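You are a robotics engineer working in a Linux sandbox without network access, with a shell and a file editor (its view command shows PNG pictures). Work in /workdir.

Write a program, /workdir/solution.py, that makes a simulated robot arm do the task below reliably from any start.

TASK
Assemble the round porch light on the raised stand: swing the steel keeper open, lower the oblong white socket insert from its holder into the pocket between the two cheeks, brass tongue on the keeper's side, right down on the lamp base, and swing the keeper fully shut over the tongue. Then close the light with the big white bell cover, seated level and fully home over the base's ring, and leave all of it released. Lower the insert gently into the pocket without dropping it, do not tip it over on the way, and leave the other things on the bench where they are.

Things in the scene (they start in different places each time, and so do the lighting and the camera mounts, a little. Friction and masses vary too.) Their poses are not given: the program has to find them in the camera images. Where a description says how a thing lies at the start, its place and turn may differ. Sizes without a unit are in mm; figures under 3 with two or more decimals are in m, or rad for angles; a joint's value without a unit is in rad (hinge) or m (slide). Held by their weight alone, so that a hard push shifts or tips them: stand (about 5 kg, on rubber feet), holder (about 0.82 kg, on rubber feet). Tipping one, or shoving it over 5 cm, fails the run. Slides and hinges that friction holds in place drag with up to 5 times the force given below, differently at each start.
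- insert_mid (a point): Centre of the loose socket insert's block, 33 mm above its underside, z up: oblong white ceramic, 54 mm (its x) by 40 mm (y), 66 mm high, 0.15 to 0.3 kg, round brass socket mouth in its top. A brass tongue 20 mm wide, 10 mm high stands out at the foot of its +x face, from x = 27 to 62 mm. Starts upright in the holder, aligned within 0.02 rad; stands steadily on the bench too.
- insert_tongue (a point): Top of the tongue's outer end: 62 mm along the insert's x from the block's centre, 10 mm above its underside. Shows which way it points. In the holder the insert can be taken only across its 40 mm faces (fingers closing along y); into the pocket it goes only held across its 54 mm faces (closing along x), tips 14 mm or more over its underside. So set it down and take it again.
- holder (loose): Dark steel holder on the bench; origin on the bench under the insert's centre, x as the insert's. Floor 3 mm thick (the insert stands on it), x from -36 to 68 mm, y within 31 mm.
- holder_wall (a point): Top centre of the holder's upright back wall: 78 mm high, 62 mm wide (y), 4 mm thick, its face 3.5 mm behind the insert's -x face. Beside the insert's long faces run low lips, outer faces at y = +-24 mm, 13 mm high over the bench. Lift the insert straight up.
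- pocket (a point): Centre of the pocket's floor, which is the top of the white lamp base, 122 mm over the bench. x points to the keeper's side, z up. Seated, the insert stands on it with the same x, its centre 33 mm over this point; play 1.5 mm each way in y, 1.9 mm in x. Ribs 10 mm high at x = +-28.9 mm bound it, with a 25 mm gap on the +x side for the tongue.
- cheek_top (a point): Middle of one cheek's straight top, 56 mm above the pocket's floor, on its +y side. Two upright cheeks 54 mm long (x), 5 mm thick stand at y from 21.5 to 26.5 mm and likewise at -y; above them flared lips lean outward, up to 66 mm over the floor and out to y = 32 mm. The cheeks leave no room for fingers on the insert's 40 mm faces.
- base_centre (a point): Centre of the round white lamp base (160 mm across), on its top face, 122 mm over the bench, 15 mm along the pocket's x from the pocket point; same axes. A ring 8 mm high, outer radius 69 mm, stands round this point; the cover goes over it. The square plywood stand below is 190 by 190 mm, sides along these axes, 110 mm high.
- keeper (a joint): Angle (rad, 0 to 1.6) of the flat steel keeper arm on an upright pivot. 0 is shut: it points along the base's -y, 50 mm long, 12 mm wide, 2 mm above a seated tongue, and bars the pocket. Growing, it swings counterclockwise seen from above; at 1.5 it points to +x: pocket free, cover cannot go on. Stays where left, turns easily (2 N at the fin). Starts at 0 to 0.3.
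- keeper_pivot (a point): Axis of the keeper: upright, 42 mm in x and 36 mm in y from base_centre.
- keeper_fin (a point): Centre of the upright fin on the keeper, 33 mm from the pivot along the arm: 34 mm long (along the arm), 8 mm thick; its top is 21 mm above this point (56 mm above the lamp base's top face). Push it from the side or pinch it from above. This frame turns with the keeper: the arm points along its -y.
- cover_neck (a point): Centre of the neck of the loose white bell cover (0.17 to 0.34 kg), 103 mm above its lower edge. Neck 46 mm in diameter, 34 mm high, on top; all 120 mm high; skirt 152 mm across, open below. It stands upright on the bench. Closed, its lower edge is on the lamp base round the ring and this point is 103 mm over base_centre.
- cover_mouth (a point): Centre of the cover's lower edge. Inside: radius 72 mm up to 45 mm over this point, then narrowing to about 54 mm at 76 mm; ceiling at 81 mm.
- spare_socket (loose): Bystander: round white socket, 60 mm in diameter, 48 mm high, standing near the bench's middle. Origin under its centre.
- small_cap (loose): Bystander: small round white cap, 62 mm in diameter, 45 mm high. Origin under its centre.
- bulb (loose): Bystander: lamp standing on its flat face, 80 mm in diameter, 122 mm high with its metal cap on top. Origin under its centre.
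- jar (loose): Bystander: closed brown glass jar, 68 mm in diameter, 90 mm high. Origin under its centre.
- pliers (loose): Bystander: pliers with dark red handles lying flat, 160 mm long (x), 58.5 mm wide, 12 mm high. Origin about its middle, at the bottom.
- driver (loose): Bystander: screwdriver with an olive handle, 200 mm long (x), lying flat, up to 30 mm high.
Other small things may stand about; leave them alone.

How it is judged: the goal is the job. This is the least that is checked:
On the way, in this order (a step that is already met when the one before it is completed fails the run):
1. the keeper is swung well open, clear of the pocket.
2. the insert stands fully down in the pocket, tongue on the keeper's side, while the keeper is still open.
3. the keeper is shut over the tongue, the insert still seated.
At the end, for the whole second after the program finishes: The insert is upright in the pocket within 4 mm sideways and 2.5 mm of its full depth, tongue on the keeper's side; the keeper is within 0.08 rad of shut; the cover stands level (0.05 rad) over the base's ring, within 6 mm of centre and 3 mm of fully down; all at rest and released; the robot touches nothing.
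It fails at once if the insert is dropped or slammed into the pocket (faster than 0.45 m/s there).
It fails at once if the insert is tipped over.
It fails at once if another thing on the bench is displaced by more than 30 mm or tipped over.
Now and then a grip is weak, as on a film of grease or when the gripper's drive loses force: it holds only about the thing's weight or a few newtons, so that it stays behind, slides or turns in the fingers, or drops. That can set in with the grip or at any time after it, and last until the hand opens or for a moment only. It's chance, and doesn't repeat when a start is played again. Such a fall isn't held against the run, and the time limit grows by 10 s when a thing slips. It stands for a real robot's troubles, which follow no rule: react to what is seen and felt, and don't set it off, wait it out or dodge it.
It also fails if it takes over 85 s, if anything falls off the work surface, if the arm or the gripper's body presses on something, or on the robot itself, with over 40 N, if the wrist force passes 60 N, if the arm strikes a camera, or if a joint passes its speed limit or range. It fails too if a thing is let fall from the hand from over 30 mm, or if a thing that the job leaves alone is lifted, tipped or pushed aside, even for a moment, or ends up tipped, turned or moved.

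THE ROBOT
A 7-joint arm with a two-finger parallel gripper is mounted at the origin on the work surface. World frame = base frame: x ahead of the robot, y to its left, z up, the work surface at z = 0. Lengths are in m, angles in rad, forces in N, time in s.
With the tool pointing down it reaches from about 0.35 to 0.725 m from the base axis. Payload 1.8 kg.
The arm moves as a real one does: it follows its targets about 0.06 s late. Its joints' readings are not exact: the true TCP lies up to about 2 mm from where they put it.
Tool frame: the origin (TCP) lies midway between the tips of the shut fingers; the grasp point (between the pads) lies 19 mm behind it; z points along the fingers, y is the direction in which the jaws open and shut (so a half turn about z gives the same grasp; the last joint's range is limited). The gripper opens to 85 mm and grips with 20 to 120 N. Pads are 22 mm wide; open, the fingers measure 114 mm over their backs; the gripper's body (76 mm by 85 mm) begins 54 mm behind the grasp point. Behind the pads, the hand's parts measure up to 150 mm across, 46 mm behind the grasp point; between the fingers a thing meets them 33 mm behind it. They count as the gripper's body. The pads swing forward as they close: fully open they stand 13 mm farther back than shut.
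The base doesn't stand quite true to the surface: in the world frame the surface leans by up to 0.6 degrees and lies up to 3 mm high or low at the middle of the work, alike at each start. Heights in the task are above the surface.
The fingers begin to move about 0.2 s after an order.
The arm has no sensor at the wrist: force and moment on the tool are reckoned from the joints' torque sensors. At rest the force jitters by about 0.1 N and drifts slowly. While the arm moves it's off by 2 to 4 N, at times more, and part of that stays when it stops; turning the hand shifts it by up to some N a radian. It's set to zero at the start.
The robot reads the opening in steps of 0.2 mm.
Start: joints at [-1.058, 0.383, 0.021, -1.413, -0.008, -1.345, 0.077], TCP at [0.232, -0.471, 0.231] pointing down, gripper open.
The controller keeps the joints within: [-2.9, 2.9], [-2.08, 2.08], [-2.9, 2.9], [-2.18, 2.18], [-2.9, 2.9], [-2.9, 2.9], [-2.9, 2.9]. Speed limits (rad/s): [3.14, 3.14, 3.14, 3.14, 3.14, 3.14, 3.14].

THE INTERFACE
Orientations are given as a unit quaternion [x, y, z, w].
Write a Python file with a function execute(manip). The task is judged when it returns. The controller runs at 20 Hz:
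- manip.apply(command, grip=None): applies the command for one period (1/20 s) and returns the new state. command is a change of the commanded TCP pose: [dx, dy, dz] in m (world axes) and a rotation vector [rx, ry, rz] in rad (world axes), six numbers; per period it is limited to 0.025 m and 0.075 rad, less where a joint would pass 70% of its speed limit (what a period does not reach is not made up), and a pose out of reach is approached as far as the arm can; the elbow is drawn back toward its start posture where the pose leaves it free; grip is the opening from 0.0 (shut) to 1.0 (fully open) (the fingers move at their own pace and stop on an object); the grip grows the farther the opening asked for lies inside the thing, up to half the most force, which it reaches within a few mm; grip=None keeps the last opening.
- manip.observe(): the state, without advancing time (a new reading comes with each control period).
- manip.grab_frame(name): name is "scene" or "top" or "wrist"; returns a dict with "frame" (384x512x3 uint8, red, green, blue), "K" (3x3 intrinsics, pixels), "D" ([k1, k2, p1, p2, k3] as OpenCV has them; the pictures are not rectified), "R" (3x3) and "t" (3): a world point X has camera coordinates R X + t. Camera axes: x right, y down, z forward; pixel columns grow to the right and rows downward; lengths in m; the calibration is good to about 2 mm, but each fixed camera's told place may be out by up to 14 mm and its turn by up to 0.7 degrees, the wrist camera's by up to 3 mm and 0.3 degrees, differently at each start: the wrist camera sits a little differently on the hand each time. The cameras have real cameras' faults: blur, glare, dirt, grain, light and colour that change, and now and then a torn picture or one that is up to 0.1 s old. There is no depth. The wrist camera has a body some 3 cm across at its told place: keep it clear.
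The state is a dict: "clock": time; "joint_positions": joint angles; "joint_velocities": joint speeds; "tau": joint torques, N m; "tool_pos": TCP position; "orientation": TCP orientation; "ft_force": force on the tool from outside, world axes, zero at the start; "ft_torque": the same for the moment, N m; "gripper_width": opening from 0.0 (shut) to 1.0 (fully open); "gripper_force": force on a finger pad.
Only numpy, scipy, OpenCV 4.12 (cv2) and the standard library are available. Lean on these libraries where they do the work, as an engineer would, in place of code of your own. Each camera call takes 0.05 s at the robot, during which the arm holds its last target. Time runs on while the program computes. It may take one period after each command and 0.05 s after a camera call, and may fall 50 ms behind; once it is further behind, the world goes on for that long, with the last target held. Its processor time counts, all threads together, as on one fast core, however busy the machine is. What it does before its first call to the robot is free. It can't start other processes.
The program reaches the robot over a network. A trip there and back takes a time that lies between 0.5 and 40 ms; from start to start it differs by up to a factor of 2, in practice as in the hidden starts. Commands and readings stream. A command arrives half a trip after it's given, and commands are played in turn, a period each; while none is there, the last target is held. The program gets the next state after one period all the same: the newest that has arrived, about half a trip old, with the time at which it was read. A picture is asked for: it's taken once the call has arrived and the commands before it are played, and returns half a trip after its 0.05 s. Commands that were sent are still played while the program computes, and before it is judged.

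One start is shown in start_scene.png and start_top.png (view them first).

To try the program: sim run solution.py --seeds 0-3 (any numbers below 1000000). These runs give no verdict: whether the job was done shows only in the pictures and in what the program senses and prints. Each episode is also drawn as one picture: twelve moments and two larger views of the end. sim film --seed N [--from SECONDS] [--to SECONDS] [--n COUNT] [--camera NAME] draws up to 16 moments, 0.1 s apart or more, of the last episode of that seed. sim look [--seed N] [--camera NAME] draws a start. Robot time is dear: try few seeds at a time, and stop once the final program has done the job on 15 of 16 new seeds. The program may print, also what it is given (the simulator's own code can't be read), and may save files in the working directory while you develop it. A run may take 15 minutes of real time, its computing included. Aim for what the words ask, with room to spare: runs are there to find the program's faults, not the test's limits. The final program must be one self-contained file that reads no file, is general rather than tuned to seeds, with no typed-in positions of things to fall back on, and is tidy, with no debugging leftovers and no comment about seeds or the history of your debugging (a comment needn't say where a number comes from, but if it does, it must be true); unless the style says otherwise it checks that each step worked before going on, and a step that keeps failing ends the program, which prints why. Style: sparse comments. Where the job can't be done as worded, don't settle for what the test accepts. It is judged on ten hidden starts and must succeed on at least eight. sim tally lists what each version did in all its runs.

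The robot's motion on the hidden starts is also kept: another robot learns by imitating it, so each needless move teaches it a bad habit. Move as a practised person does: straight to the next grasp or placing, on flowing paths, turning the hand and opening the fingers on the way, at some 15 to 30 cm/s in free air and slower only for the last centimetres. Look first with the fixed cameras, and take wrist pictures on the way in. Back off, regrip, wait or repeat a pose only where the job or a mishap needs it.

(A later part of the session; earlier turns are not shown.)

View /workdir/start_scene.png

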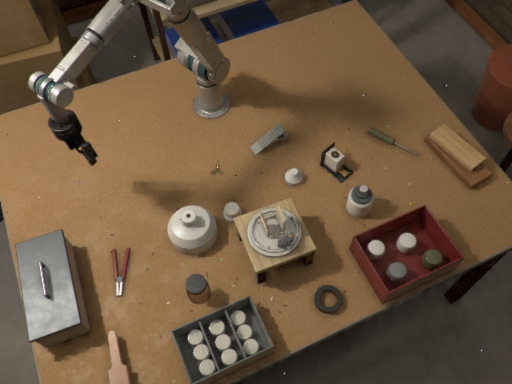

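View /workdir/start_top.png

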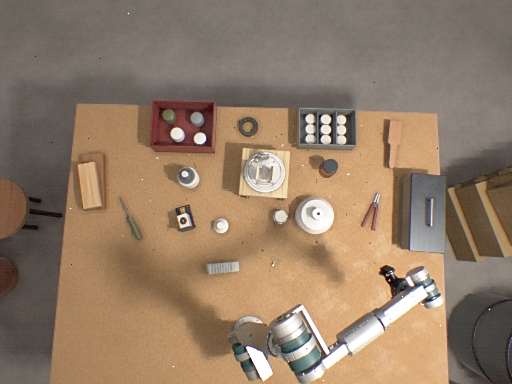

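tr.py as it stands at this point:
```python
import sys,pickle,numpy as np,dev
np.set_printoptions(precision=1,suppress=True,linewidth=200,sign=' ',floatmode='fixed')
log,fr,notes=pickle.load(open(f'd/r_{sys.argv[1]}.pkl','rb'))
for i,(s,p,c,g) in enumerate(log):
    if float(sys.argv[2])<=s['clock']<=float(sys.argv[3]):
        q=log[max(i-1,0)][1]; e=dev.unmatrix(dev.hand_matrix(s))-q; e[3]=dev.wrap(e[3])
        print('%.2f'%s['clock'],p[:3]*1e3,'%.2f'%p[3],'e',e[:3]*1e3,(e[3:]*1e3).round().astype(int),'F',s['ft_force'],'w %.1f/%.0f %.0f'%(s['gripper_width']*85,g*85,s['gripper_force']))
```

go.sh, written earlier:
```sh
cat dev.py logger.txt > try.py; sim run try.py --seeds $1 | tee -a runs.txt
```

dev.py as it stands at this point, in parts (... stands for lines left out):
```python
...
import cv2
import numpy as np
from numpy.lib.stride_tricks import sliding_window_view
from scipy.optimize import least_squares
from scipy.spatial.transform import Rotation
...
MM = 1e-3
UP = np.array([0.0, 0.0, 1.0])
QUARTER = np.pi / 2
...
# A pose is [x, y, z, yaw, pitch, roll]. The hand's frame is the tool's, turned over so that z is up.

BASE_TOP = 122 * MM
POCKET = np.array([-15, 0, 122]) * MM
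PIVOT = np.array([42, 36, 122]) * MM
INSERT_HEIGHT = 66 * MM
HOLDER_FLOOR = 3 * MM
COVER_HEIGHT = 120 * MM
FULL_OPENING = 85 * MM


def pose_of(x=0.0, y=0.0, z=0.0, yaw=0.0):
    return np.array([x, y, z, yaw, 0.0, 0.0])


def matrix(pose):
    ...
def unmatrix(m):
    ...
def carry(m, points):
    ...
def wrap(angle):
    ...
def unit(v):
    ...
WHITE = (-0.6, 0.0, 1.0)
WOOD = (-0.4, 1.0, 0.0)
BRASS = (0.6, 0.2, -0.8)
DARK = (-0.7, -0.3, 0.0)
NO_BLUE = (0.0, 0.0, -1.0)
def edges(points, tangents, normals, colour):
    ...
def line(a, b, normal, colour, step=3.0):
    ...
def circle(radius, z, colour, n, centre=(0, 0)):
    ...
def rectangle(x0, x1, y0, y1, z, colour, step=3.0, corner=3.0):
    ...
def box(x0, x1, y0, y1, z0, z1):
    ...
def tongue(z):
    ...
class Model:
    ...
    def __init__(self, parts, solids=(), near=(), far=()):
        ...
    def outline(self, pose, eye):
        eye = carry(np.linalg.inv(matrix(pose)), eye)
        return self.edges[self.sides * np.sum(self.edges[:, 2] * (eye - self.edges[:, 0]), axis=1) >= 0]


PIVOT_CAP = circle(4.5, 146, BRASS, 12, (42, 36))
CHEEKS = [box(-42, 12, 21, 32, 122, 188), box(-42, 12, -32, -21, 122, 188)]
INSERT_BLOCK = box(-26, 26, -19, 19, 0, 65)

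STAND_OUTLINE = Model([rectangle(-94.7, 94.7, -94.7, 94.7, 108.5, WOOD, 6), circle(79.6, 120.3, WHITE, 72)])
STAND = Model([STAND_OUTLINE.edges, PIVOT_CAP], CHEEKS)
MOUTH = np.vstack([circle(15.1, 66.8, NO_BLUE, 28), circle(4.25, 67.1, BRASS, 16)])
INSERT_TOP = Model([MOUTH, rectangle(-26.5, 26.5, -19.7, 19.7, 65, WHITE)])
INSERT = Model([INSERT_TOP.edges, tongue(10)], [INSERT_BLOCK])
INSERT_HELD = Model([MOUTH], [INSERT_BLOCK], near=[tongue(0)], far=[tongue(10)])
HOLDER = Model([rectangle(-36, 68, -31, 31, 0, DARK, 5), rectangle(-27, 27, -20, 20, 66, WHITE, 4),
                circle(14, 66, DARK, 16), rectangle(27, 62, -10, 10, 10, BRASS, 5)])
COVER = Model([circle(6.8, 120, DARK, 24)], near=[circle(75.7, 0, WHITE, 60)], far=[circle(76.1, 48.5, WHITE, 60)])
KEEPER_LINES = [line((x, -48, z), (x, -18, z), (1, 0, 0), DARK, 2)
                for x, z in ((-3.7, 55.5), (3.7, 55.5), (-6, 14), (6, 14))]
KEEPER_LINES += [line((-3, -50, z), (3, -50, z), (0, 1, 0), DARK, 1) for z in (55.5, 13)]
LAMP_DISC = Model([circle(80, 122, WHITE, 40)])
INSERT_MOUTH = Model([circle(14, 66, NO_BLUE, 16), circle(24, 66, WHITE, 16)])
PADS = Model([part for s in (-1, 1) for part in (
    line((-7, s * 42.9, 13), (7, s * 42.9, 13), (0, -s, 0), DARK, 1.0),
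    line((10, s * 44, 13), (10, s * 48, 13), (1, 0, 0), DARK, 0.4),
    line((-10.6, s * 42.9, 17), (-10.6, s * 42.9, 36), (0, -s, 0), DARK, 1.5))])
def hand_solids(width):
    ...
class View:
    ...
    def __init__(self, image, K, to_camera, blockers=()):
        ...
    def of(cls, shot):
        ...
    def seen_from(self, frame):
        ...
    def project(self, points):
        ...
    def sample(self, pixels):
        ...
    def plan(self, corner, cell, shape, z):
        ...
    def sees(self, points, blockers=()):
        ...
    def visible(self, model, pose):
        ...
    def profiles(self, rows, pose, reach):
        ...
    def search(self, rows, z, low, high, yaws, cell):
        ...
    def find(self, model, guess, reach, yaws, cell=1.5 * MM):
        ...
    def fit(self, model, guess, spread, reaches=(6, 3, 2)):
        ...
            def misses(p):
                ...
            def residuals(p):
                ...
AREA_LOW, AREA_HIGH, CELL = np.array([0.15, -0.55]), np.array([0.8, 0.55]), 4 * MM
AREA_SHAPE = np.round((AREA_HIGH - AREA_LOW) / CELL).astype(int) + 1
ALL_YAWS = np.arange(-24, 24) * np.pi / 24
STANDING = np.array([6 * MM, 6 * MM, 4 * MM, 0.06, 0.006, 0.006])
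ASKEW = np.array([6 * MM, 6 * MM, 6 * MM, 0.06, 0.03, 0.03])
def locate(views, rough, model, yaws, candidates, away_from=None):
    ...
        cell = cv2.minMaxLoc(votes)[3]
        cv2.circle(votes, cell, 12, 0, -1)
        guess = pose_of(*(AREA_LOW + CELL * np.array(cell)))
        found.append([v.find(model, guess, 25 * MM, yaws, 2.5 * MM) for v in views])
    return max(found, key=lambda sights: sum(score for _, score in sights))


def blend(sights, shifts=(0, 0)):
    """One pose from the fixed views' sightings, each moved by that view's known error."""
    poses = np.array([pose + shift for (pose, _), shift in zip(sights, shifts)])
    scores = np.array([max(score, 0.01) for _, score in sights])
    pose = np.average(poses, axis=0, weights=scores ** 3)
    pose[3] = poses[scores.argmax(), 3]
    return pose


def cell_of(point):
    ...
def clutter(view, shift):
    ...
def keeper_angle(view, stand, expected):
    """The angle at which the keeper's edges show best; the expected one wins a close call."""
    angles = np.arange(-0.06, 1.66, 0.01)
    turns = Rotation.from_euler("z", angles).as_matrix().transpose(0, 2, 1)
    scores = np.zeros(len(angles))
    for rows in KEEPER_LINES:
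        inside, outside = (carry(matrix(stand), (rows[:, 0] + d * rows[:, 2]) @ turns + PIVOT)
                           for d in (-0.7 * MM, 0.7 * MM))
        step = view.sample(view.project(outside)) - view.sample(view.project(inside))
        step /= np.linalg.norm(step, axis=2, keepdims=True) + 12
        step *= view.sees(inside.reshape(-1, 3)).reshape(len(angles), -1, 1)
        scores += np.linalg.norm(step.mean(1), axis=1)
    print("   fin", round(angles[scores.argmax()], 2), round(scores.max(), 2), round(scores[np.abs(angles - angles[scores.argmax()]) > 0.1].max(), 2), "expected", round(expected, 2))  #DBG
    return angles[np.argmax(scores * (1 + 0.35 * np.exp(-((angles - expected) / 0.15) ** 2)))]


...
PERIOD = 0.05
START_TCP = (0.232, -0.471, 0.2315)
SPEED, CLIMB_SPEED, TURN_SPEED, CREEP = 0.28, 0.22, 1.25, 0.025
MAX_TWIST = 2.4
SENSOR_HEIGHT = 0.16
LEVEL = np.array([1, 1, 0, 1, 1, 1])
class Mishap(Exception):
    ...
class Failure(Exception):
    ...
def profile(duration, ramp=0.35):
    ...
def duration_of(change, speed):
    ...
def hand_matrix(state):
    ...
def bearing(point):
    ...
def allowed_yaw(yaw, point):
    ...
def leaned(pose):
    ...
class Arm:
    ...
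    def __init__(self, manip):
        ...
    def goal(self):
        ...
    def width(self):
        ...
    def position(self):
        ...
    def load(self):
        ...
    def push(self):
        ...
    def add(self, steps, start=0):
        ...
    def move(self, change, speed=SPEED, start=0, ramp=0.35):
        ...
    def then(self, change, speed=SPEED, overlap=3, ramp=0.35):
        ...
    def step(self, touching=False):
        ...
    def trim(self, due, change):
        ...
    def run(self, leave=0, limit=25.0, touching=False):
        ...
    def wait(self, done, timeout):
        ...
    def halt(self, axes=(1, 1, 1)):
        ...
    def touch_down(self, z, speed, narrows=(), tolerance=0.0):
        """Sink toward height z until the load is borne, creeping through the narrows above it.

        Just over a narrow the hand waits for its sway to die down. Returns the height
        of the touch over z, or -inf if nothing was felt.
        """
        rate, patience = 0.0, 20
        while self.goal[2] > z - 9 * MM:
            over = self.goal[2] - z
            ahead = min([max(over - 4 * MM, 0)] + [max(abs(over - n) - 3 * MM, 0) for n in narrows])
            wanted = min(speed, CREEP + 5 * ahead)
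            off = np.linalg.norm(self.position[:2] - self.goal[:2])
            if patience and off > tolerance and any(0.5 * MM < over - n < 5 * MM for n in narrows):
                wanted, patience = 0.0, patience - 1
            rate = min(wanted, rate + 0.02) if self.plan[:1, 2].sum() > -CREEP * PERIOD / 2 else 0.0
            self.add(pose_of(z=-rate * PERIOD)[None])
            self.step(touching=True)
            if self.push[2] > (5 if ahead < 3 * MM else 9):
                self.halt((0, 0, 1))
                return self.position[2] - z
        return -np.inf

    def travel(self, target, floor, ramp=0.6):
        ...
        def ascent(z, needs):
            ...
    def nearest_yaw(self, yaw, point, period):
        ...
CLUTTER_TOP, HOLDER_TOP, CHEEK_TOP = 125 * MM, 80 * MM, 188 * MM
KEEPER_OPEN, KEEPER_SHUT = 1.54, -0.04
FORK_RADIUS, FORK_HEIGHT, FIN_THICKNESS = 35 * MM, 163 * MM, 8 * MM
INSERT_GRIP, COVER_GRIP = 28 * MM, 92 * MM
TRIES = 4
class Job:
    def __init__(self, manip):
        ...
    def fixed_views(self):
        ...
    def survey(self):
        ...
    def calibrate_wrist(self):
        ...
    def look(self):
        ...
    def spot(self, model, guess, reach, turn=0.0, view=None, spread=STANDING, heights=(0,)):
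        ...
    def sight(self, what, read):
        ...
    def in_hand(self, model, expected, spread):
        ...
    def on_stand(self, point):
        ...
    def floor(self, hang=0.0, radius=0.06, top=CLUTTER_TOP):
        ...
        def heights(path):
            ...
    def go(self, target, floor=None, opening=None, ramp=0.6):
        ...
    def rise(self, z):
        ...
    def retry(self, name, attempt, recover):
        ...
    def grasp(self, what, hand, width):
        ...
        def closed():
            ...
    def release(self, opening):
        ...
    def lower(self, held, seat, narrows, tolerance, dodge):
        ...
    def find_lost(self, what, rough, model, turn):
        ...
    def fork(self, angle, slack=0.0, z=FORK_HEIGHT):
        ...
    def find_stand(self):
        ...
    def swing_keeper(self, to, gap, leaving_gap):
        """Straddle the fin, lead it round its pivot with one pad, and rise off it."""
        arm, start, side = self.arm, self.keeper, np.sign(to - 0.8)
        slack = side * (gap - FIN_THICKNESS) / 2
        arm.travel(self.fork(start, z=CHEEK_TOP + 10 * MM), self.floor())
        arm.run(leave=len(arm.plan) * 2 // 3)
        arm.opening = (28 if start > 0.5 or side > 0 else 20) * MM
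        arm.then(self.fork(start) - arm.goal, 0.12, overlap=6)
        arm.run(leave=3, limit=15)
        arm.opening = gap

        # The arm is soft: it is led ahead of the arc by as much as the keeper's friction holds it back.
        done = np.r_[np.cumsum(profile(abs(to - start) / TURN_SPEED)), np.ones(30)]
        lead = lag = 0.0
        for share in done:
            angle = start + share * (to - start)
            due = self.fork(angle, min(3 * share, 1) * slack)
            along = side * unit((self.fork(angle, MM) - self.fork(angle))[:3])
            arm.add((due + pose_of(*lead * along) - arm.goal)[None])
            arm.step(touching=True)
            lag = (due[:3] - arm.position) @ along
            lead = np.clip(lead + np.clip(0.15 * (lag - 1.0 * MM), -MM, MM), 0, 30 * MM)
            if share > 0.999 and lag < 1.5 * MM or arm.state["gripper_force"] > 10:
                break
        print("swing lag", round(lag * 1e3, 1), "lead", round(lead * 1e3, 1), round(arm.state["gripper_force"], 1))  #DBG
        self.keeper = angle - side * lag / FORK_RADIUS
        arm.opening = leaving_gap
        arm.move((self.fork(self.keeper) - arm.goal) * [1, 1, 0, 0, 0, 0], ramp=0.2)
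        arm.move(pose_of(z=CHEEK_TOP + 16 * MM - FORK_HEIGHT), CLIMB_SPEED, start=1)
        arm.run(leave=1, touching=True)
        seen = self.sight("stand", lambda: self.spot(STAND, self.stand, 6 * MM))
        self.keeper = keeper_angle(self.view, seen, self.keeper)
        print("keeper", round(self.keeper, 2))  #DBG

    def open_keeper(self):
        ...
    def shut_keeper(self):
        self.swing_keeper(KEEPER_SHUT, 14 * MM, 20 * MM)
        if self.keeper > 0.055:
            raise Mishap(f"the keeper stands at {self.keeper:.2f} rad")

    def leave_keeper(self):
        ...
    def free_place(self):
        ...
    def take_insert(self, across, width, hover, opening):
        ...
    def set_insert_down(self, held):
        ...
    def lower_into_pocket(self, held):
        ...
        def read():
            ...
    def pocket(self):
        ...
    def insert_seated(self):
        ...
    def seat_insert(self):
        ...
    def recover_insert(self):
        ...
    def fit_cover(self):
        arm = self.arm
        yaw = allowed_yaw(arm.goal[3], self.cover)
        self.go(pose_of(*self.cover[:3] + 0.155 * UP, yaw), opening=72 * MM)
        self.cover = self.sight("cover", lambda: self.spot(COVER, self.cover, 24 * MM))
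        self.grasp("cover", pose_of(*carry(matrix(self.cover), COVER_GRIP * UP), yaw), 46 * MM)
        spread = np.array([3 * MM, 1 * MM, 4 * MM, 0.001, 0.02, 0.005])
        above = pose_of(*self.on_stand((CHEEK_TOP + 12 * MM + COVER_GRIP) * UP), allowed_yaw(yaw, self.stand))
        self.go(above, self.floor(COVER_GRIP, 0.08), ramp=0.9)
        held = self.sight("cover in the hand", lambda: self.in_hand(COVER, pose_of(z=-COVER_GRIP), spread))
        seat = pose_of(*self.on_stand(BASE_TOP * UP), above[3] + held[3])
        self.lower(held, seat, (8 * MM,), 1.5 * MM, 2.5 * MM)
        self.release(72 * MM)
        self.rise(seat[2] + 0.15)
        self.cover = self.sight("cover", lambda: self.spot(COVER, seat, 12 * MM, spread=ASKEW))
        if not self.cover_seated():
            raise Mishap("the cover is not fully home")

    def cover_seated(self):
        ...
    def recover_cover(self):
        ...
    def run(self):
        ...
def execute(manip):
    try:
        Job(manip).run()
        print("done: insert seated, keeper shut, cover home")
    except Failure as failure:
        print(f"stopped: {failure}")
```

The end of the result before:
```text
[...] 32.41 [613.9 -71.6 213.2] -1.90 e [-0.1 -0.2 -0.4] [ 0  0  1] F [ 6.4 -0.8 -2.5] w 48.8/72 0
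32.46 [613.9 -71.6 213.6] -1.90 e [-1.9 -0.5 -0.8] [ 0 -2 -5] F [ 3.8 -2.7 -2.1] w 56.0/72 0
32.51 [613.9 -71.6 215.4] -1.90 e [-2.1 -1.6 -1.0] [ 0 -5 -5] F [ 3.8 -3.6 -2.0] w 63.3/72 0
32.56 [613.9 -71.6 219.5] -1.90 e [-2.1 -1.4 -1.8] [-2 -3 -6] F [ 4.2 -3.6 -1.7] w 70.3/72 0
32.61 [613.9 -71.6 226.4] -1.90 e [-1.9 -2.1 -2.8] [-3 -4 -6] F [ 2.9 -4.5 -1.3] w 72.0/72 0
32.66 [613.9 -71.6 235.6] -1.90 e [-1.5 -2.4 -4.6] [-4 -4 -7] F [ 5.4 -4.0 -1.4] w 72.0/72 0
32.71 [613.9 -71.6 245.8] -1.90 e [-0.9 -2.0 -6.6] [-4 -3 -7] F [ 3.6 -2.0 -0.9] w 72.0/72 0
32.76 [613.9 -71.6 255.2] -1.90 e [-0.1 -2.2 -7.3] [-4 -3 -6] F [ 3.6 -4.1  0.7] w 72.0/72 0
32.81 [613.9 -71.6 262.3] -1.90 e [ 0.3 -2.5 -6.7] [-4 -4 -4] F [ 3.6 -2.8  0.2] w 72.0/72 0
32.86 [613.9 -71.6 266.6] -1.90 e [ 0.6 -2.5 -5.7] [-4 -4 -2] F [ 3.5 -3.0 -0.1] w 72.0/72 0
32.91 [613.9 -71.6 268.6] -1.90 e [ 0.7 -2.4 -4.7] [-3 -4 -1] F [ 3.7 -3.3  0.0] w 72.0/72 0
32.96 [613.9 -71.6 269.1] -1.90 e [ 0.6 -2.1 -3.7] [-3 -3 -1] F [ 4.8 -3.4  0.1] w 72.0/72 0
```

```bash
cd /workdir && cat > t11.py <<'E'
import pickle,time,cProfile,pstats
from dev import *
g=pickle.load(open('d/g0.pkl','rb'))
class M:
    def grab_frame(s,n): return g[n]
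j=Job.__new__(Job); j.manip=M()
cProfile.run('j.survey()','p');pstats.Stats('p').sort_stats('tottime').print_stats(8)
cProfile.run('j.survey()','p');pstats.Stats('p').sort_stats('tottime').print_stats(8)
E
python3 t11.py | cut -c1-150; python3 - <<'E'
import pickle
for t in ('9487','fc36','09ff'):
    log,fr,n=pickle.load(open(f'/workdir/d/r_{t}.pkl','rb')); c=[l[0]['clock'] for l in log]
    print(c[0],[(round(a,2),round(b-a,2)) for a,b in zip(c,c[1:]) if b-a>0.09])
E
```

```text
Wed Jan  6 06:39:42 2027    p

         36201 function calls (36193 primitive calls) in 0.735 seconds

   Ordered by: internal time
   List reduced from 186 to 8 due to restriction <8>

   ncalls  tottime  percall  cumtime  percall filename:lineno(function)
       24    0.533    0.022    0.709    0.030 /workdir/dev.py:206(search)
     2136    0.059    0.000    0.059    0.000 {built-in method numpy._core._multiarray_umath.c_einsum}
       72    0.035    0.000    0.035    0.000 {warpPerspective}
     2184    0.007    0.000    0.007    0.000 {method 'astype' of 'numpy.ndarray' objects}
     2162    0.007    0.000    0.007    0.000 {method 'round' of 'numpy.ndarray' objects}
      144    0.006    0.000    0.006    0.000 {Sobel}
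       75    0.006    0.000    0.006    0.000 {blur}
        2    0.005    0.003    0.005    0.003 {GaussianBlur}


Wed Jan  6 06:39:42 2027    p

         35845 function calls in 0.284 seconds

   Ordered by: internal time
   List reduced from 146 to 8 due to restriction <8>

   ncalls  tottime  percall  cumtime  percall filename:lineno(function)
       24    0.128    0.005    0.258    0.011 /workdir/dev.py:206(search)
     2136    0.041    0.000    0.041    0.000 {built-in method numpy._core._multiarray_umath.c_einsum}
       72    0.032    0.000    0.032    0.000 {warpPerspective}
        2    0.007    0.004    0.007    0.004 {undistort}
      144    0.005    0.000    0.005    0.000 {Sobel}
       75    0.005    0.000    0.005    0.000 {blur}
        2    0.005    0.002    0.005    0.002 {GaussianBlur}
     2162    0.004    0.000    0.004    0.000 {method 'round' of 'numpy.ndarray' objects}


1.5 [(4.05, 0.11), (7.01, 0.12), (8.88, 0.11), (14.23, 0.11), (17.24, 0.12), (20.06, 0.12), (24.18, 0.11), (25.78, 0.11), (29.19, 0.12)]
1.1583 [(3.81, 0.11), (7.77, 0.12), (9.38, 0.11), (14.84, 0.11), (18.1, 0.11), (21.11, 0.11), (25.22, 0.11), (27.12, 0.11), (30.78, 0.11)]
1.0417 [(3.79, 0.11), (6.8, 0.12), (8.82, 0.11), (14.18, 0.11), (17.33, 0.11), (20.19, 0.11), (24.3, 0.11), (26.21, 0.11), (29.87, 0.12)]
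```

```bash
cd /workdir && python3 - <<'E'
s=open('dev.py').read()
def R(a,b):
    global s
    assert s.count(a)==1,(s.count(a),a); s=s.replace(a,b)
R('COVER_HEIGHT = 120 * MM\n','')
R('circle(6.8, 120, DARK, 24)','circle(6.8, 119, DARK, 24)'); R('circle(76.1, 48.5,','circle(76.1, 49,')
R('''def blend(sights''','''def warm_up():
    """The first large searches are slow, so they are run on a blank picture before the clock starts."""
    blank = View(np.zeros((384, 512, 3), np.float32), np.eye(3), matrix(pose_of(z=1)))
    for _ in range(2):
        locate([blank], COVER, HOLDER, ALL_YAWS, 1)


def blend(sights''')
R('''    try:
        Job(manip)''','''    warm_up()
    try:
        Job(manip)''')
R('''(1 + 0.35 * np.exp(-((angles - expected) / 0.15) ** 2))''','''(1 + 0.35 / (1 + ((angles - expected) / 0.2) ** 6))''')
R('''            over = self.goal[2] - z
''','''            over = self.goal[2] - z
            clearances = self.position[2] - z - np.array(narrows)
''')
R('''any(0.5 * MM < over - n < 5 * MM for n in narrows)''','''np.any((clearances > 1.5 * MM) & (clearances < 7 * MM))''')
R('''(8 * MM,), 1.5 * MM, 2.5 * MM)''','''(8 * MM,), 1.0 * MM, 2.2 * MM)''')
R('''np.clip(0.15 * (lag - 1.0 * MM), -MM, MM)''','''np.clip(0.18 * (lag - MM), -1.3 * MM, 1.3 * MM)''')
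R('''lag < 1.5 * MM or''','''lag < (3 if side > 0 else 1.5) * MM or''')
R('''* [1, 1, 0, 0, 0, 0], ramp=0.2)''','''* [1, 1, 0, 0, 0, 0], ramp=0.3)''')
R('KEEPER_SHUT, 14 * MM','KEEPER_SHUT, 15 * MM')
open('dev.py','w').write(s)
E
sed -i 's/^j=Job/warm_up(); j=Job/' t11.py; python3 t11.py | grep "function calls"; sh go.sh 4-7
```

```text
         35845 function calls in 0.359 seconds
         35845 function calls in 0.296 seconds
seed 4: ran (33.8 s, 0.11 s of it while the program computed)
  peaks (forces smoothed over 0.04 s; joint_speed as a share of its limit): {'wrist_N': 18.97, 'joint_speed': 0.63}
  printed:
    pads [ 1.  -1.4 -1.9  0.3  0.   0. ] 1.0 [ 75.3  -0.7 143.7]
    3.22 spot STAND_OUTLINE [ 663.6   40.4   -2.2 -251.5   -6.     5.8] [15.3 -1.1 -2.2 10.3] 0.63 0.99
       fin 0.2 3.0 2.33 expected 0.15
    place [0.41  0.046] 0.080000006 True
    swing lag 2.6 lead 17.0 2.5
    6.22 spot STAND [ 662.1   41.8   -2.1 -253.6    1.8    2.4] [-1.5  1.4  0.1 -2.1] 0.4 0.81
       fin 1.53 3.74 2.86 expected 1.47
    keeper 1.53
    7.97 spot INSERT [481.2 255.2  -0.  356.   -5.4   2.7] [ -1.2   1.8  -0.  -36.7] 0.73 0.96
    grasp insert 39.2 63 [-1.  -1.1 -0.7]
    set down -1.6
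    14.07 spot INSERT [ 411.4   44.5   -2.8 -248.6   -1.4    2.5] [ 1.4 -1.5  0.2  2.8] 0.7 0.91
    grasp insert 53.0 65 [-0.1 -0.5 -0.7]
    17.13 spot INSERT_HELD [  -1.2   -0.2  -27.5 1571.4    3.7   10.2] [-1.2 -0.2  0.5  0.6] 0.67 0.98
    17.13 spot STAND [ 662.9   39.5   -2.6 -252.7   -0.7    0.5] [-0.8 -0.9 -0.4 -1.2] 0.53 1.0
    lower short 0.4 [ 0.7 -0.7  0.4] [-0.23  0.7   8.1   0.1  -0.02 -0.02] [ 8. -3.  0.]
    20.08 spot INSERT_HELD [ 649.4   42.2  119.5 -250.4   -1.5    1.9] [ 1.2 -1.   0.1  2.4] 0.69 0.83
    swing lag 0.2 lead 8.1 8.4
    24.19 spot STAND [ 663.5   39.8   -2.  -252.9   -7.5    3.1] [ 0.6  0.3  0.6 -0.2] 0.62 0.87
       fin -0.02 3.39 2.38 expected -0.03
    keeper -0.02
    26.19 spot COVER [ 448.5 -283.5   -3.9   -0.3   -5.2    0.7] [ 0.3 -1.5 -3.9 -0.3] 0.83 1.0
    grasp cover 44.5 50 [-0.   0.2 -0.2]
    29.94 spot COVER [  0.8   0.8 -91.    0.   -2.1   5.4] [0.8 0.8 1.  0. ] 0.59 0.87
    lower short 1.2 [ 0.1 -0.   1.2] [ 0.94  0.31  6.87  0.19  0.14 -0.01] [-55.  17.   0.]
    32.45 spot COVER [  663.5    40.4   121.6 -1863.3     5.2     5.2] [ 0.8  1.   2.2 -0.1] 0.75 0.84
    done: insert seated, keeper shut, cover home
    LOG ecb6
seed 5: ran (34.61 s, 0.13 s of it while the program computed)
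  peaks (forces smoothed over 0.04 s; joint_speed as a share of its limit): {'wrist_N': 14.29, 'joint_speed': 0.57}
  printed:
    pads [ 2.6 -2.1 -0.8 -1.7  0.  -0.1] 1.0 [ 75.3  -0.8 143.7]
    3.25 spot STAND_OUTLINE [ 624.    55.    -2.5 -135.4   -1.4    4.8] [ 2.5  6.5 -2.5 -4.5] 0.54 0.86
       fin -0.02 3.26 2.57 expected 0.15
    place [0.358 0.226] 0.08158759 True
    swing lag 3.0 lead 16.3 1.3
    6.31 spot STAND [ 624.4   56.    -2.5 -134.5   -5.8    2.3] [ 0.4  1.  -0.1  0.9] 0.42 0.84
       fin 1.59 3.76 2.36 expected 1.46
    keeper 1.59
    7.92 spot INSERT [ 494.9  269.2   -0.2 -431.5   -4.6    5.9] [  0.8   1.3  -0.2 -38.8] 0.74 0.96
    grasp insert 39.2 63 [ 0.3 -0.7 -0.3]
    set down -1.3
    13.73 spot INSERT [ 358.1  224.2   -2.8 -129.3    5.    -0.7] [ 0.1 -1.8  0.3  6.1] 0.71 0.84
    grasp insert 53.0 63 [ 0.  -0.9 -0.8]
    17.04 spot INSERT_HELD [  -1.6   -0.3  -33.  1570.     4.9    2.8] [-1.6 -0.3 -5.  -0.8] 0.64 0.85
    17.04 spot STAND [ 624.    54.2   -2.5 -142.6   -2.8    2.5] [-0.  -0.9  0.  -7.2] 0.42 0.81
    lower short 0.5 [ 0.8 -0.5  0.5] [-2.08  1.43  7.09  0.5   0.33  0.25] [10. 31. -0.]
    19.96 spot INSERT_HELD [ 609.7   55.2  119.6 -130.9    3.     1.1] [ 0.9 -0.9  0.1 11.7] 0.67 0.82
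    swing lag 0.6 lead 6.9 5.0
    24.17 spot STAND [ 624.1   54.2   -2.1 -134.5   -6.2    1.2] [ 0.2 -0.   0.4  8.2] 0.55 0.8
       fin 0.02 3.46 2.32 expected -0.02
    keeper 0.02
    25.93 spot COVER [ 478.2 -228.1   -3.2   -0.7   -4.5    0.9] [ 1.4 -1.8 -3.2 -0.7] 0.81 1.0
    grasp cover 44.3 63 [ 0.6 -0.5 -0.3]
    29.48 spot COVER [  0.3   0.6 -91.4   0.   -1.8   5.2] [0.3 0.6 0.6 0. ] 0.61 0.82
    lower short 8.5 [ 0.8 -1.   8.5] [ 0.6  -0.41  7.93  0.1   0.41 -0.03] [-70.  26.   0.]
    it caught on the way down
    lower short 1.1 [-1.2  0.2  1.1] [ 1.43  0.67  9.37  0.25  0.28 -0.  ] [-68.   8.   0.]
    33.24 spot COVER [  623.2    54.5   119.9 -1753.2     4.5     4.3] [-0.4  0.6  0.4  0. ] 0.8 0.85
    done: insert seated, keeper shut, cover home
    LOG b162
seed 6: ran (33.04 s, 0.12 s of it while the program computed)
  peaks (forces smoothed over 0.04 s; joint_speed as a share of its limit): {'wrist_N': 22.03, 'joint_speed': 0.69}
  printed:
    pads [ 0.4 -2.3  2.5  0.4 -0.   0. ] 1.0 [ 75.3  -0.8 143.8]
    2.93 spot STAND_OUTLINE [599.8 -37.7  -2.8 -88.9  -1.6   8.1] [  0.7   3.5  -2.8 -23.4] 0.47 0.79
       fin 0.3 3.38 2.12 expected 0.15
    place [ 0.346 -0.19 ] 0.08150079 False
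    swing lag 1.2 lead 16.1 1.4
    5.79 spot STAND [598.8 -39.8  -1.9 -77.3  -2.1  -1.1] [-0.9 -2.1  0.9 11.6] 0.44 0.73
       fin 1.62 2.68 2.55 expected 1.51
    keeper 1.62
    7.61 spot INSERT [ 461.7 -281.1   -1.2  334.5   -7.     4.7] [ -3.    2.9  -1.2 -58.2] 0.7 0.9
    grasp insert 39.2 62 [-0.4 -0.7 -0.1]
    set down -0.9
    13.03 spot INSERT [ 347.2 -192.    -3.   -82.8   -1.3   -2.3] [ 1.2 -2.   1.2  6.1] 0.68 0.83
    grasp insert 53.0 63 [-0.3 -0.1 -0.2]
    16.28 spot INSERT_HELD [  -0.9   -0.1  -27.7 1571.8   -0.8    8.9] [-0.9 -0.1  0.3  1. ] 0.65 0.93
    16.28 spot STAND [599.3 -39.6  -3.2 -76.7   0.7   0. ] [-0.4 -1.8 -0.4 12.2] 0.46 0.82
    lower short 1.5 [ 0.5 -0.7  1.5] [-0.13 -0.6   5.21 -0.05  0.03  0.17] [-2. 12.  0.]
    19.59 spot INSERT_HELD [585.6 -39.2 119.5 -77.7  -1.4   2.1] [ 1.2 -0.8  0.7 -1. ] 0.66 0.85
    swing lag 0.1 lead 6.3 4.9
    23.80 spot STAND [599.7 -38.6  -2.6 -83.4  -3.9   5.6] [ 0.4  1.   0.6 -6.8] 0.5 0.65
       fin 0.01 3.92 1.57 expected -0.03
    keeper 0.01
    25.77 spot COVER [426.  271.1  -3.5   0.1  -5.4   1.6] [ 1.1  0.3 -3.5  0.1] 0.8 0.96
    grasp cover 44.3 63 [ 0.1 -0.4  0.3]
    29.48 spot COVER [  0.    0.8 -91.2  -0.    1.3   6.3] [ 0.   0.8  0.8 -0. ] 0.55 0.77
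    lower short 1.4 [0.5 0.3 1.4] [ 0.36  0.95  6.34  0.21  0.34 -0.1 ] [-68.  -4.   0.]
    31.68 spot COVER [  600.5   -38.5   119.8 -1686.3     7.      6.4] [ 1.1  1.1  1.1 -0.1] 0.73 0.73
    done: insert seated, keeper shut, cover home
    LOG 3355
seed 7: ran (34.16 s, 0.07 s of it while the program computed)
  peaks (forces smoothed over 0.04 s; joint_speed as a share of its limit): {'wrist_N': 17.37, 'joint_speed': 0.5}
  printed:
    pads [ 0.4 -0.5  1.1  0.5 -0.   0. ] 0.9864864864864865 [ 75.3  -0.8 143.7]
    3.04 spot STAND_OUTLINE [ 630.2   -9.6   -1.9 -163.1   -8.1   -0.4] [  5.6  -3.1  -1.9 -32.2] 0.57 0.97
       fin 0.12 3.54 2.26 expected 0.15
    place [ 0.374 -0.242] 0.07995039 False
    swing lag 3.0 lead 24.9 2.7
    6.41 spot STAND [ 629.2   -8.2   -2.4 -165.     0.6    2.5] [-1.   1.4 -0.4 -1.9] 0.44 0.79
       fin 1.51 3.81 2.47 expected 1.45
    keeper 1.51
    8.52 spot INSERT [ 470.5 -351.7   -1.8  212.   -10.     3.8] [ 1.3 -2.3 -1.8 81.1] 0.74 0.98
    grasp insert 39.2 64 [ 0.1 -0.2  0.1]
    set down -0.8
    13.93 spot INSERT [ 374.6 -243.5   -3.2 -161.6   -4.4    0.4] [ 0.6 -1.5  1.5  1.5] 0.69 0.73
    grasp insert 53.0 64 [-0.5 -0.2 -1.4]
    17.39 spot INSERT_HELD [  -0.9    0.3  -26.5 1571.3   -4.5   10.3] [-0.9  0.3  1.5  0.5] 0.63 0.92
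    17.39 spot STAND [ 629.2  -10.3   -3.  -166.5   -1.5   -4.3] [-1.1 -0.7 -1.1 -3.5] 0.43 0.94
    lower short 1.3 [ 0.6 -0.3  1.3] [-1.6   1.32  6.72  0.27  0.27 -0.1 ] [ 4.  3. -0.]
    20.40 spot INSERT_HELD [ 615.1   -7.9  119.5 -162.7   -3.6    2.5] [ 0.8 -0.6  0.5  3.9] 0.65 0.91
    swing lag 0.3 lead 10.2 8.5
    24.51 spot STAND [ 630.   -10.    -1.9 -164.6   -8.2   -1.8] [0.8 0.4 1.1 1.9] 0.57 0.89
       fin -0.01 2.92 2.33 expected -0.03
    keeper -0.01
    26.52 spot COVER [467.6 318.5  -2.8  -0.   -5.4   4.1] [ 2.3 -1.5 -2.8 -0. ] 0.84 1.0
    grasp cover 44.3 63 [ 0.3 -0.4  0. ]
    30.28 spot COVER [  1.6  -0.  -92.4  -0.  -11.5  -0.8] [ 1.6 -0.  -0.4 -0. ] 0.57 0.76
    lower short 1.6 [-0.2 -1.4  1.6] [-3.97 -0.65  6.56 -0.12  0.47 -0.04] [82.  7. -0.]
    32.80 spot COVER [  629.8    -9.1   119.9 -1777.4     7.      3.3] [ 0.8  0.6  0.9 -0.1] 0.81 0.86
    done: insert seated, keeper shut, cover home
    LOG 4aa6
seed 4 drawn, picture: /workdir/pics/film_28_4.png
seed 5 drawn, picture: /workdir/pics/film_28_5.png
seed 6 drawn, picture: /workdir/pics/film_28_6.png
seed 7 drawn, picture: /workdir/pics/film_28_7.png
4 run
```

View /workdir/pics/film_28_5.png

```bash
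cd /workdir && python3 tr.py 3355 3 6.2; python3 tr.py b162 14 17.2 | awk 'NR%2'; python3 - <<'E'
import pickle,numpy as np
for t in ('ecb6','b162','3355','4aa6'):
    log,fr,n=pickle.load(open(f'/workdir/d/r_{t}.pkl','rb'))
    V=np.array([l[0]['joint_velocities'] for l in log]); k=np.abs(V).max(1).argsort()[::-1][:3]; print(t,[(round(log[i][0]['clock'],1),int(np.abs(V[i]).argmax()+1),float(round(np.abs(V[i]).max(),2))) for i in k])
    F=np.linalg.norm([l[0]['ft_force'] for l in log],axis=1); k=F.argsort()[::-1][:4]; print([(round(log[i][0]['clock'],1),float(F[i].round())) for i in k])
E
```

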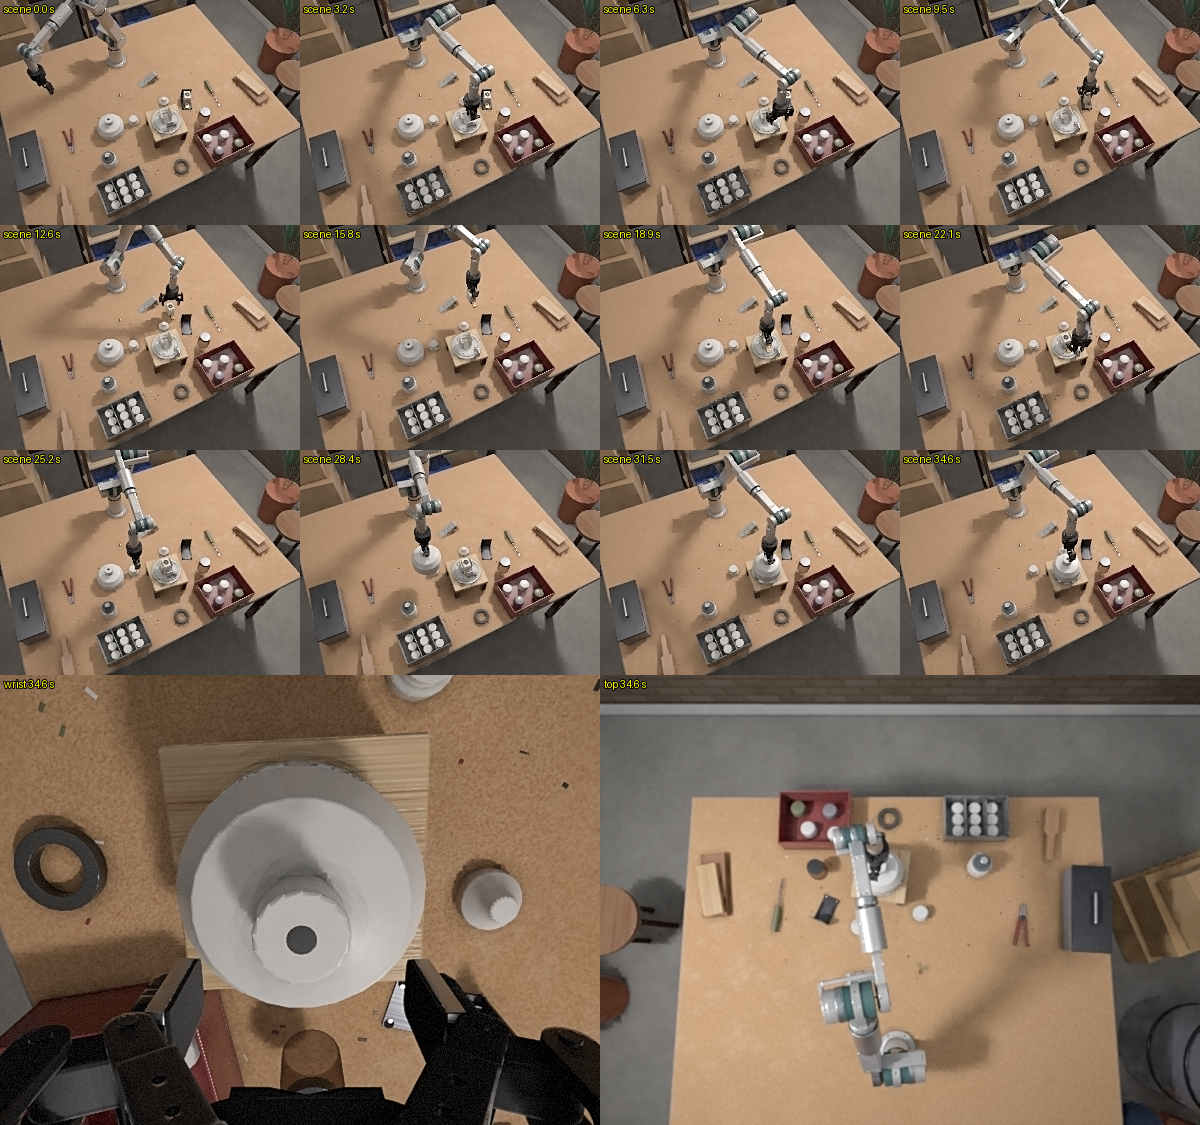

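```text
3.04 [646.3 -42.9 229.9] -1.49 e [-0.1  2.5  0.2] [-9  3  0] F [ 1.5 -0.4  0.4] w 27.9/28 0
3.09 [646.4 -42.9 229.5] -1.48 e [-0.1  1.8  0.3] [-9  2  0] F [ 1.5 -1.3 -0.3] w 27.9/28 0
3.14 [646.5 -42.8 228.5] -1.48 e [-0.2  0.7  0.5] [-9  1  0] F [ 1.2 -1.6  0.4] w 27.9/28 0
3.19 [646.8 -42.8 226.6] -1.47 e [-0.4  0.1  1.0] [-10   0  -1] F [ 1.2 -1.1  0.4] w 27.9/28 0
3.24 [647.3 -42.6 223.5] -1.46 e [-0.2 -0.4  2.2] [-11   0   0] F [ 1.7 -0.3  0.9] w 27.9/28 0
3.29 [647.9 -42.5 219.4] -1.45 e [ 0.5 -0.9  3.3] [-11  -2   2] F [ 1.2 -2.4  0.7] w 27.9/28 0
3.34 [648.5 -42.3 214.6] -1.43 e [ 0.7 -0.8  3.3] [-12  -1   3] F [ 0.4 -1.0  0.6] w 27.9/28 0
3.39 [649.3 -42.0 209.6] -1.42 e [ 0.4 -0.5  2.8] [-13   1   2] F [ 0.7  0.1 -0.3] w 27.9/28 0
3.44 [649.9 -41.8 205.0] -1.40 e [ 0.2 -0.7  2.4] [-13   0   1] F [ 0.0 -0.8  0.2] w 27.9/28 0
3.49 [650.5 -41.7 200.9] -1.39 e [-0.0 -0.6  1.9] [-13   0   0] F [-0.0  0.0  0.3] w 27.9/28 0
3.54 [650.9 -41.6 197.1] -1.38 e [-0.1 -0.7  1.4] [-12  -1  -1] F [ 0.6 -1.5 -0.1] w 27.9/28 0
3.59 [651.2 -41.5 193.1] -1.37 e [-0.1 -0.7  1.2] [-11  -1  -1] F [-0.4 -0.1 -0.2] w 27.9/28 0
3.64 [651.3 -41.4 188.5] -1.37 e [ 0.1 -0.5  1.2] [-9 -1  0] F [ 0.1 -0.9 -0.8] w 27.9/28 0
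3.69 [651.4 -41.3 183.1] -1.37 e [ 0.3 -0.1  1.3] [-7  0  0] F [ 0.1  0.1  0.4] w 27.9/28 0
3.74 [651.4 -41.3 177.3] -1.37 e [ 0.4 -0.1  1.5] [-6 -1  1] F [-0.6 -1.0  0.1] w 27.9/28 0
3.79 [651.4 -41.3 171.7] -1.37 e [ 0.4  0.0  1.6] [-5 -1  1] F [-0.0 -1.2  0.7] w 27.9/28 0
3.84 [651.4 -41.2 166.9] -1.37 e [ 0.2  0.3  1.4] [-5  0  0] F [ 0.1 -0.5 -1.5] w 27.9/28 0
3.89 [651.4 -41.2 163.4] -1.37 e [ 0.0  0.3  0.9] [-5  0 -1] F [ 0.7  0.4 -0.3] w 27.9/28 0
3.94 [651.5 -41.1 161.3] -1.37 e [-0.2  0.3  0.4] [-5  0 -1] F [ 0.0  1.2 -1.9] w 27.9/20 0
3.99 [652.0 -41.0 160.5] -1.36 e [-0.2  0.2  0.1] [-5  0 -2] F [-0.9 -0.7 -1.0] w 27.9/20 0
4.04 [653.1 -40.8 160.3] -1.33 e [-0.3  0.1 -0.2] [-6  0 -1] F [ 0.5 -0.6  0.7] w 27.9/20 0
4.09 [655.1 -40.2 160.3] -1.29 e [-1.1 -0.5 -1.0] [-9 -2 -2] F [ 0.1 -1.5 -0.1] w 27.9/20 0
4.14 [657.9 -39.3 160.3] -1.24 e [-3.0 -0.5 -2.1] [-14   0  -7] F [-0.4 -1.2  0.6] w 23.2/20 0
4.19 [661.4 -37.8 160.3] -1.18 e [-3.7 -0.2 -2.4] [-19   2  -8] F [ 0.3  0.7 -0.4] w 20.0/20 0
4.24 [664.9 -35.9 160.4] -1.12 e [-4.9 -1.0 -2.5] [-23   1 -11] F [-4.2 -1.0  1.2] w 20.0/20 1
4.29 [668.3 -33.6 160.4] -1.06 e [-5.3 -1.8 -2.6] [-26   2 -12] F [-3.7 -0.9  1.5] w 20.0/20 2
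4.34 [671.5 -31.0 160.4] -0.99 e [-5.5 -2.6 -2.6] [-29   5 -10] F [-4.5  0.9  1.9] w 20.0/20 1
4.39 [674.2 -28.4 160.4] -0.93 e [-5.7 -3.5 -2.6] [-31   6 -10] F [-5.9  0.3  0.7] w 20.0/20 1
4.44 [676.0 -26.0 160.5] -0.87 e [-5.4 -4.1 -2.7] [-30   5 -11] F [-5.5 -0.8  1.4] w 20.0/20 2
4.49 [677.6 -23.6 160.5] -0.81 e [-5.2 -4.5 -2.7] [-29   4 -12] F [-4.4 -0.9  1.0] w 20.0/20 2
4.54 [678.8 -21.2 160.5] -0.74 e [-5.5 -5.3 -2.7] [-32   5 -12] F [-5.3  0.7  3.2] w 20.0/20 1
4.59 [679.9 -18.7 160.5] -0.68 e [-5.5 -6.9 -2.9] [-34   5 -13] F [-7.1 -0.7  1.6] w 20.0/20 1
4.64 [680.9 -15.9 160.6] -0.62 e [-5.5 -8.8 -3.0] [-35   3 -16] F [-6.0 -0.5 -0.7] w 20.0/20 1
4.69 [681.9 -13.0 160.6] -0.56 e [-5.3 -9.7 -3.0] [-35   3 -17] F [-6.7 -1.0 -1.3] w 20.0/20 1
4.74 [682.5  -9.9 160.6] -0.49 e [ -5.1 -10.5  -3.1] [-35   2 -18] F [-6.1 -0.7 -0.2] w 20.0/20 1
4.79 [683.0  -6.8 160.6] -0.43 e [ -4.8 -11.6  -3.1] [-36   2 -19] F [-5.9 -1.3 -0.1] w 20.0/20 1
4.84 [683.2  -3.7 160.7] -0.37 e [ -4.5 -12.7  -3.1] [-36   2 -21] F [-5.1 -0.6 -0.9] w 20.0/20 1
4.89 [683.2  -0.5 160.7] -0.31 e [ -4.1 -13.8  -3.0] [-37   2 -22] F [-6.2 -2.2 -1.6] w 20.0/20 1
4.94 [ 682.9    2.6  160.7] -0.25 e [ -3.3 -14.6  -2.9] [-38   2 -21] F [-6.1 -3.3 -2.9] w 20.0/20 1
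4.99 [ 682.5    5.4  160.7] -0.19 e [ -2.4 -15.1  -2.7] [-40   2 -20] F [-7.1 -2.7 -2.9] w 20.0/20 1
5.04 [ 682.1    7.5  160.7] -0.16 e [ -1.7 -15.9  -2.8] [-40   2 -21] F [-4.6 -2.6 -2.3] w 20.0/20 1
5.09 [ 681.8    8.9  160.8] -0.13 e [ -1.3 -17.0  -2.9] [-38   2 -24] F [-5.7 -2.6 -0.7] w 20.0/20 1
5.14 [ 681.7    9.8  160.8] -0.12 e [ -1.1 -18.0  -3.0] [-33   2 -27] F [-6.9 -3.0  0.1] w 20.0/20 1
5.19 [ 681.7   10.4  160.8] -0.12 e [ -0.9 -18.3  -3.1] [-27   2 -29] F [-6.4 -3.8  0.2] w 20.0/20 1
5.24 [ 681.8   10.8  160.8] -0.12 e [ -0.5 -16.9  -3.1] [-22   1 -27] F [-5.1 -4.6  1.1] w 20.0/20 1
5.29 [ 681.7   10.4  160.8] -0.12 e [ -0.3 -15.4  -3.0] [ -7   0 -27] F [-4.8 -4.7  1.9] w 20.0/68 2
5.34 [ 681.5    8.7  161.1] -0.12 e [  0.0 -13.8  -3.0] [ -3  -1 -26] F [-5.7 -4.0  1.5] w 20.0/68 2
5.39 [ 681.1    4.9  162.8] -0.12 e [  0.4 -11.0  -3.2] [ -3  -2 -20] F [-5.4 -4.1 -0.0] w 20.0/68 2
5.44 [680.4  -0.6 166.6] -0.12 e [ 0.7 -6.9 -4.5] [ -2  -2 -14] F [-1.9 -4.3 -4.2] w 20.0/68 2
5.49 [679.8  -6.1 172.9] -0.12 e [-0.8  1.0 -6.0] [-3  6  2] F [-4.4 -3.4 -1.0] w 24.7/68 1
5.54 [679.3  -9.9 181.0] -0.12 e [-2.4 10.0 -6.5] [-2 13 22] F [-5.3 -0.8 -1.9] w 31.9/68 0
5.59 [679.1 -11.8 189.2] -0.12 e [-2.7 12.2 -5.4] [  5  13  19] F [-5.3 -0.1  0.4] w 39.4/68 0
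5.64 [679.0 -12.2 195.6] -0.12 e [-1.4 12.3 -4.2] [  5   7  20] F [-4.3  0.3 -0.5] w 46.9/68 0
5.69 [679.0 -12.3 199.6] -0.12 e [-0.5  9.5 -3.0] [  4   3  14] F [-5.4 -0.7  1.0] w 54.3/68 0
5.74 [679.0 -12.3 201.3] -0.12 e [-0.3  8.4 -1.7] [  2   2  16] F [-6.4  0.8  1.6] w 61.6/68 0
5.79 [679.0 -12.3 201.7] -0.12 e [-0.4  6.7 -1.0] [  0   1  14] F [-6.2 -0.9  0.2] w 67.5/68 0
5.91 [678.9 -12.4 201.8] -0.12 e [-0.6  3.9 -0.3] [-4  2 10] F [-4.2  0.0 -0.5] w 67.9/68 0
5.96 [678.6 -12.8 201.8] -0.12 e [-0.5  2.7 -0.2] [-4  1  7] F [-5.0  0.3 -1.2] w 67.9/68 0
6.01 [677.6 -14.0 201.8] -0.12 e [-0.3  1.9 -0.1] [-4  1  5] F [-5.8  0.4 -1.1] w 67.9/68 0
6.06 [675.8 -16.4 201.8] -0.11 e [ 0.5  2.1  0.1] [-4  0  4] F [-4.6  1.1 -0.6] w 67.9/68 0
6.11 [672.7 -20.2 201.8] -0.10 e [ 1.9  3.8  0.8] [-1 -3  4] F [-5.2 -0.1  0.8] w 67.9/68 0
6.16 [668.4 -25.7 201.8] -0.09 e [ 2.4  8.1  0.8] [ 3 -3  8] F [-4.2 -0.6 -0.0] w 67.9/68 0
14.04 [ 358.2  224.5   46.6] -1.70 e [ 1.9  1.9  2.7] [-4  2  4] F [ 2.3 -1.0  0.1] w 85.0/85 0
14.14 [ 358.2  224.2   33.3] -1.70 e [ 1.5  2.6  2.9] [-2  2  4] F [ 2.4 -1.2  0.3] w 85.0/85 0
14.24 [ 358.2  224.2   26.4] -1.70 e [ 1.1  1.7  1.8] [-2  0  2] F [ 3.1 -0.3 -2.0] w 85.0/44 0
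14.34 [ 358.2  224.2   25.2] -1.70 e [ 1.1  0.1  0.4] [-5 -1  1] F [ 1.5 -0.6 -1.2] w 85.0/44 0
14.44 [ 358.2  224.2   25.2] -1.70 e [ 1.8 -1.6 -0.1] [-6 -2  1] F [ 2.2 -1.4 -0.8] w 80.5/44 0
14.54 [ 358.2  224.2   25.2] -1.70 e [ 0.7 -0.8 -0.7] [-6 -1 -1] F [ 1.9 -0.5  0.2] w 67.1/44 0
14.64 [ 358.2  224.2   25.2] -1.70 e [ 0.0 -0.9 -0.8] [-3 -3 -3] F [-3.5  0.2 16.2] w 53.0/44 63
14.74 [ 358.2  224.2   27.3] -1.70 e [ 0.4 -0.8 -1.2] [ 4 -2 -1] F [ 2.1 -1.4 -0.0] w 53.0/44 64
14.84 [ 358.2  224.2   38.3] -1.70 e [-1.8 -2.0 -3.6] [-1 -5 -6] F [ 2.9  0.4 -2.2] w 53.0/44 64
14.94 [ 358.2  224.2   58.2] -1.70 e [-5.2 -3.3 -5.9] [ -2  -9 -14] F [ 1.4 -0.8 -2.9] w 53.0/44 64
15.04 [ 358.2  224.2   80.2] -1.70 e [-4.2 -2.4 -6.3] [  0  -7 -11] F [ 2.3 -0.9 -1.7] w 53.0/44 64
15.14 [ 358.2  224.2  102.2] -1.70 e [-2.6 -1.4 -6.1] [ 0 -3 -7] F [ 3.2 -0.2 -3.3] w 53.0/44 64
15.24 [ 358.4  224.1  124.2] -1.70 e [-2.7 -1.3 -6.2] [-1 -3 -7] F [ 2.3 -0.1 -1.9] w 53.0/44 64
15.34 [ 359.7  223.2  146.2] -1.70 e [-2.7 -1.2 -6.1] [-1 -3 -7] F [ 3.5 -0.4 -2.7] w 53.0/44 64
15.44 [ 363.7  220.5  168.2] -1.70 e [-3.9  0.2 -6.1] [ 3 -3 -7] F [ 2.0  0.2 -3.0] w 53.5/44 30
15.54 [ 371.8  215.1  190.2] -1.70 e [-5.8  1.9 -6.2] [  3  -1 -11] F [ 1.3 -0.1 -2.5] w 53.5/44 17
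15.64 [ 384.6  206.5  210.7] -1.70 e [-6.8  1.5 -6.3] [  4  -4 -12] F [ 2.4 -0.6 -2.1] w 52.8/44 71
15.74 [ 402.0  194.8  223.7] -1.70 e [-7.2  3.1 -4.7] [  5   0 -10] F [ 1.6 -0.2 -0.5] w 52.8/44 71
15.84 [ 422.8  180.9  227.3] -1.70 e [-6.6  2.2 -1.7] [ 7 -1 -5] F [ 2.4 -0.1 -1.6] w 52.8/44 71
15.94 [ 445.4  165.6  227.5] -1.70 e [-7.5  3.1 -0.9] [ 6  0 -8] F [ 1.5 -0.1 -2.1] w 52.8/44 71
16.04 [ 468.6  150.1  227.5] -1.70 e [-7.7  3.3 -1.0] [ 6 -1 -8] F [ 2.5 -1.0 -2.8] w 52.8/44 71
16.14 [ 491.9  134.4  227.5] -1.70 e [-7.4  3.3 -1.0] [ 5 -1 -7] F [ 1.9 -2.0 -1.7] w 52.8/44 71
16.24 [ 515.1  118.8  227.5] -1.70 e [-7.0  3.9 -1.1] [ 5  0 -7] F [ 3.9 -2.1 -4.0] w 52.8/44 71
16.34 [ 538.0  103.5  227.5] -1.70 e [-6.4  4.1 -1.0] [ 5  1 -5] F [ 1.8 -1.1 -3.0] w 52.8/44 71
16.44 [ 559.4   89.1  227.5] -1.70 e [-5.3  4.2 -1.0] [ 5  2 -3] F [ 3.4 -0.5 -1.3] w 52.8/44 71
16.54 [ 577.8   76.8  227.5] -1.71 e [-4.8  3.4 -1.3] [ 2  4 -4] F [ 4.3 -0.1 -2.2] w 52.8/44 71
16.64 [ 591.9   67.3  227.5] -1.71 e [-3.8 -0.9 -1.2] [-1 -3 -2] F [ 3.8 -1.2 -0.4] w 52.8/44 71
16.74 [ 601.2   61.0  227.5] -1.71 e [-3.3 -0.0 -1.3] [-2  2 -3] F [ 3.1 -1.4 -0.5] w 52.8/44 71
16.84 [ 606.3   57.6  226.7] -1.71 e [-2.4  0.0 -1.1] [-2  2 -3] F [ 2.2  0.1 -0.5] w 52.8/44 71
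16.94 [ 608.2   56.3  224.8] -1.71 e [-1.0 -1.0 -0.2] [-3  0 -1] F [ 2.9 -0.4 -1.3] w 52.8/44 71
17.04 [ 608.6   56.0  223.6] -1.71 e [-1.1  0.5 -0.1] [-2  2 -4] F [ 1.8 -1.4 -3.0] w 52.8/44 71
ecb6 [(22.8, 7, 1.98), (23.3, 7, 1.26), (23.3, 7, 1.26)]
[(23.6, 20.0), (23.5, 20.0), (23.6, 20.0), (23.7, 19.0)]
b162 [(4.8, 7, 1.72), (22.7, 7, 1.46), (5.2, 7, 1.3)]
[(11.9, 17.0), (14.6, 17.0), (11.9, 15.0), (23.8, 14.0)]
3355 [(22.9, 7, 1.21), (22.9, 7, 1.2), (23.0, 7, 1.2)]
[(11.2, 24.0), (11.2, 24.0), (13.9, 19.0), (11.3, 17.0)]
4aa6 [(23.3, 7, 1.56), (23.7, 7, 1.22), (23.6, 7, 1.22)]
[(24.2, 17.0), (23.9, 17.0), (24.0, 17.0), (23.9, 17.0)]
```

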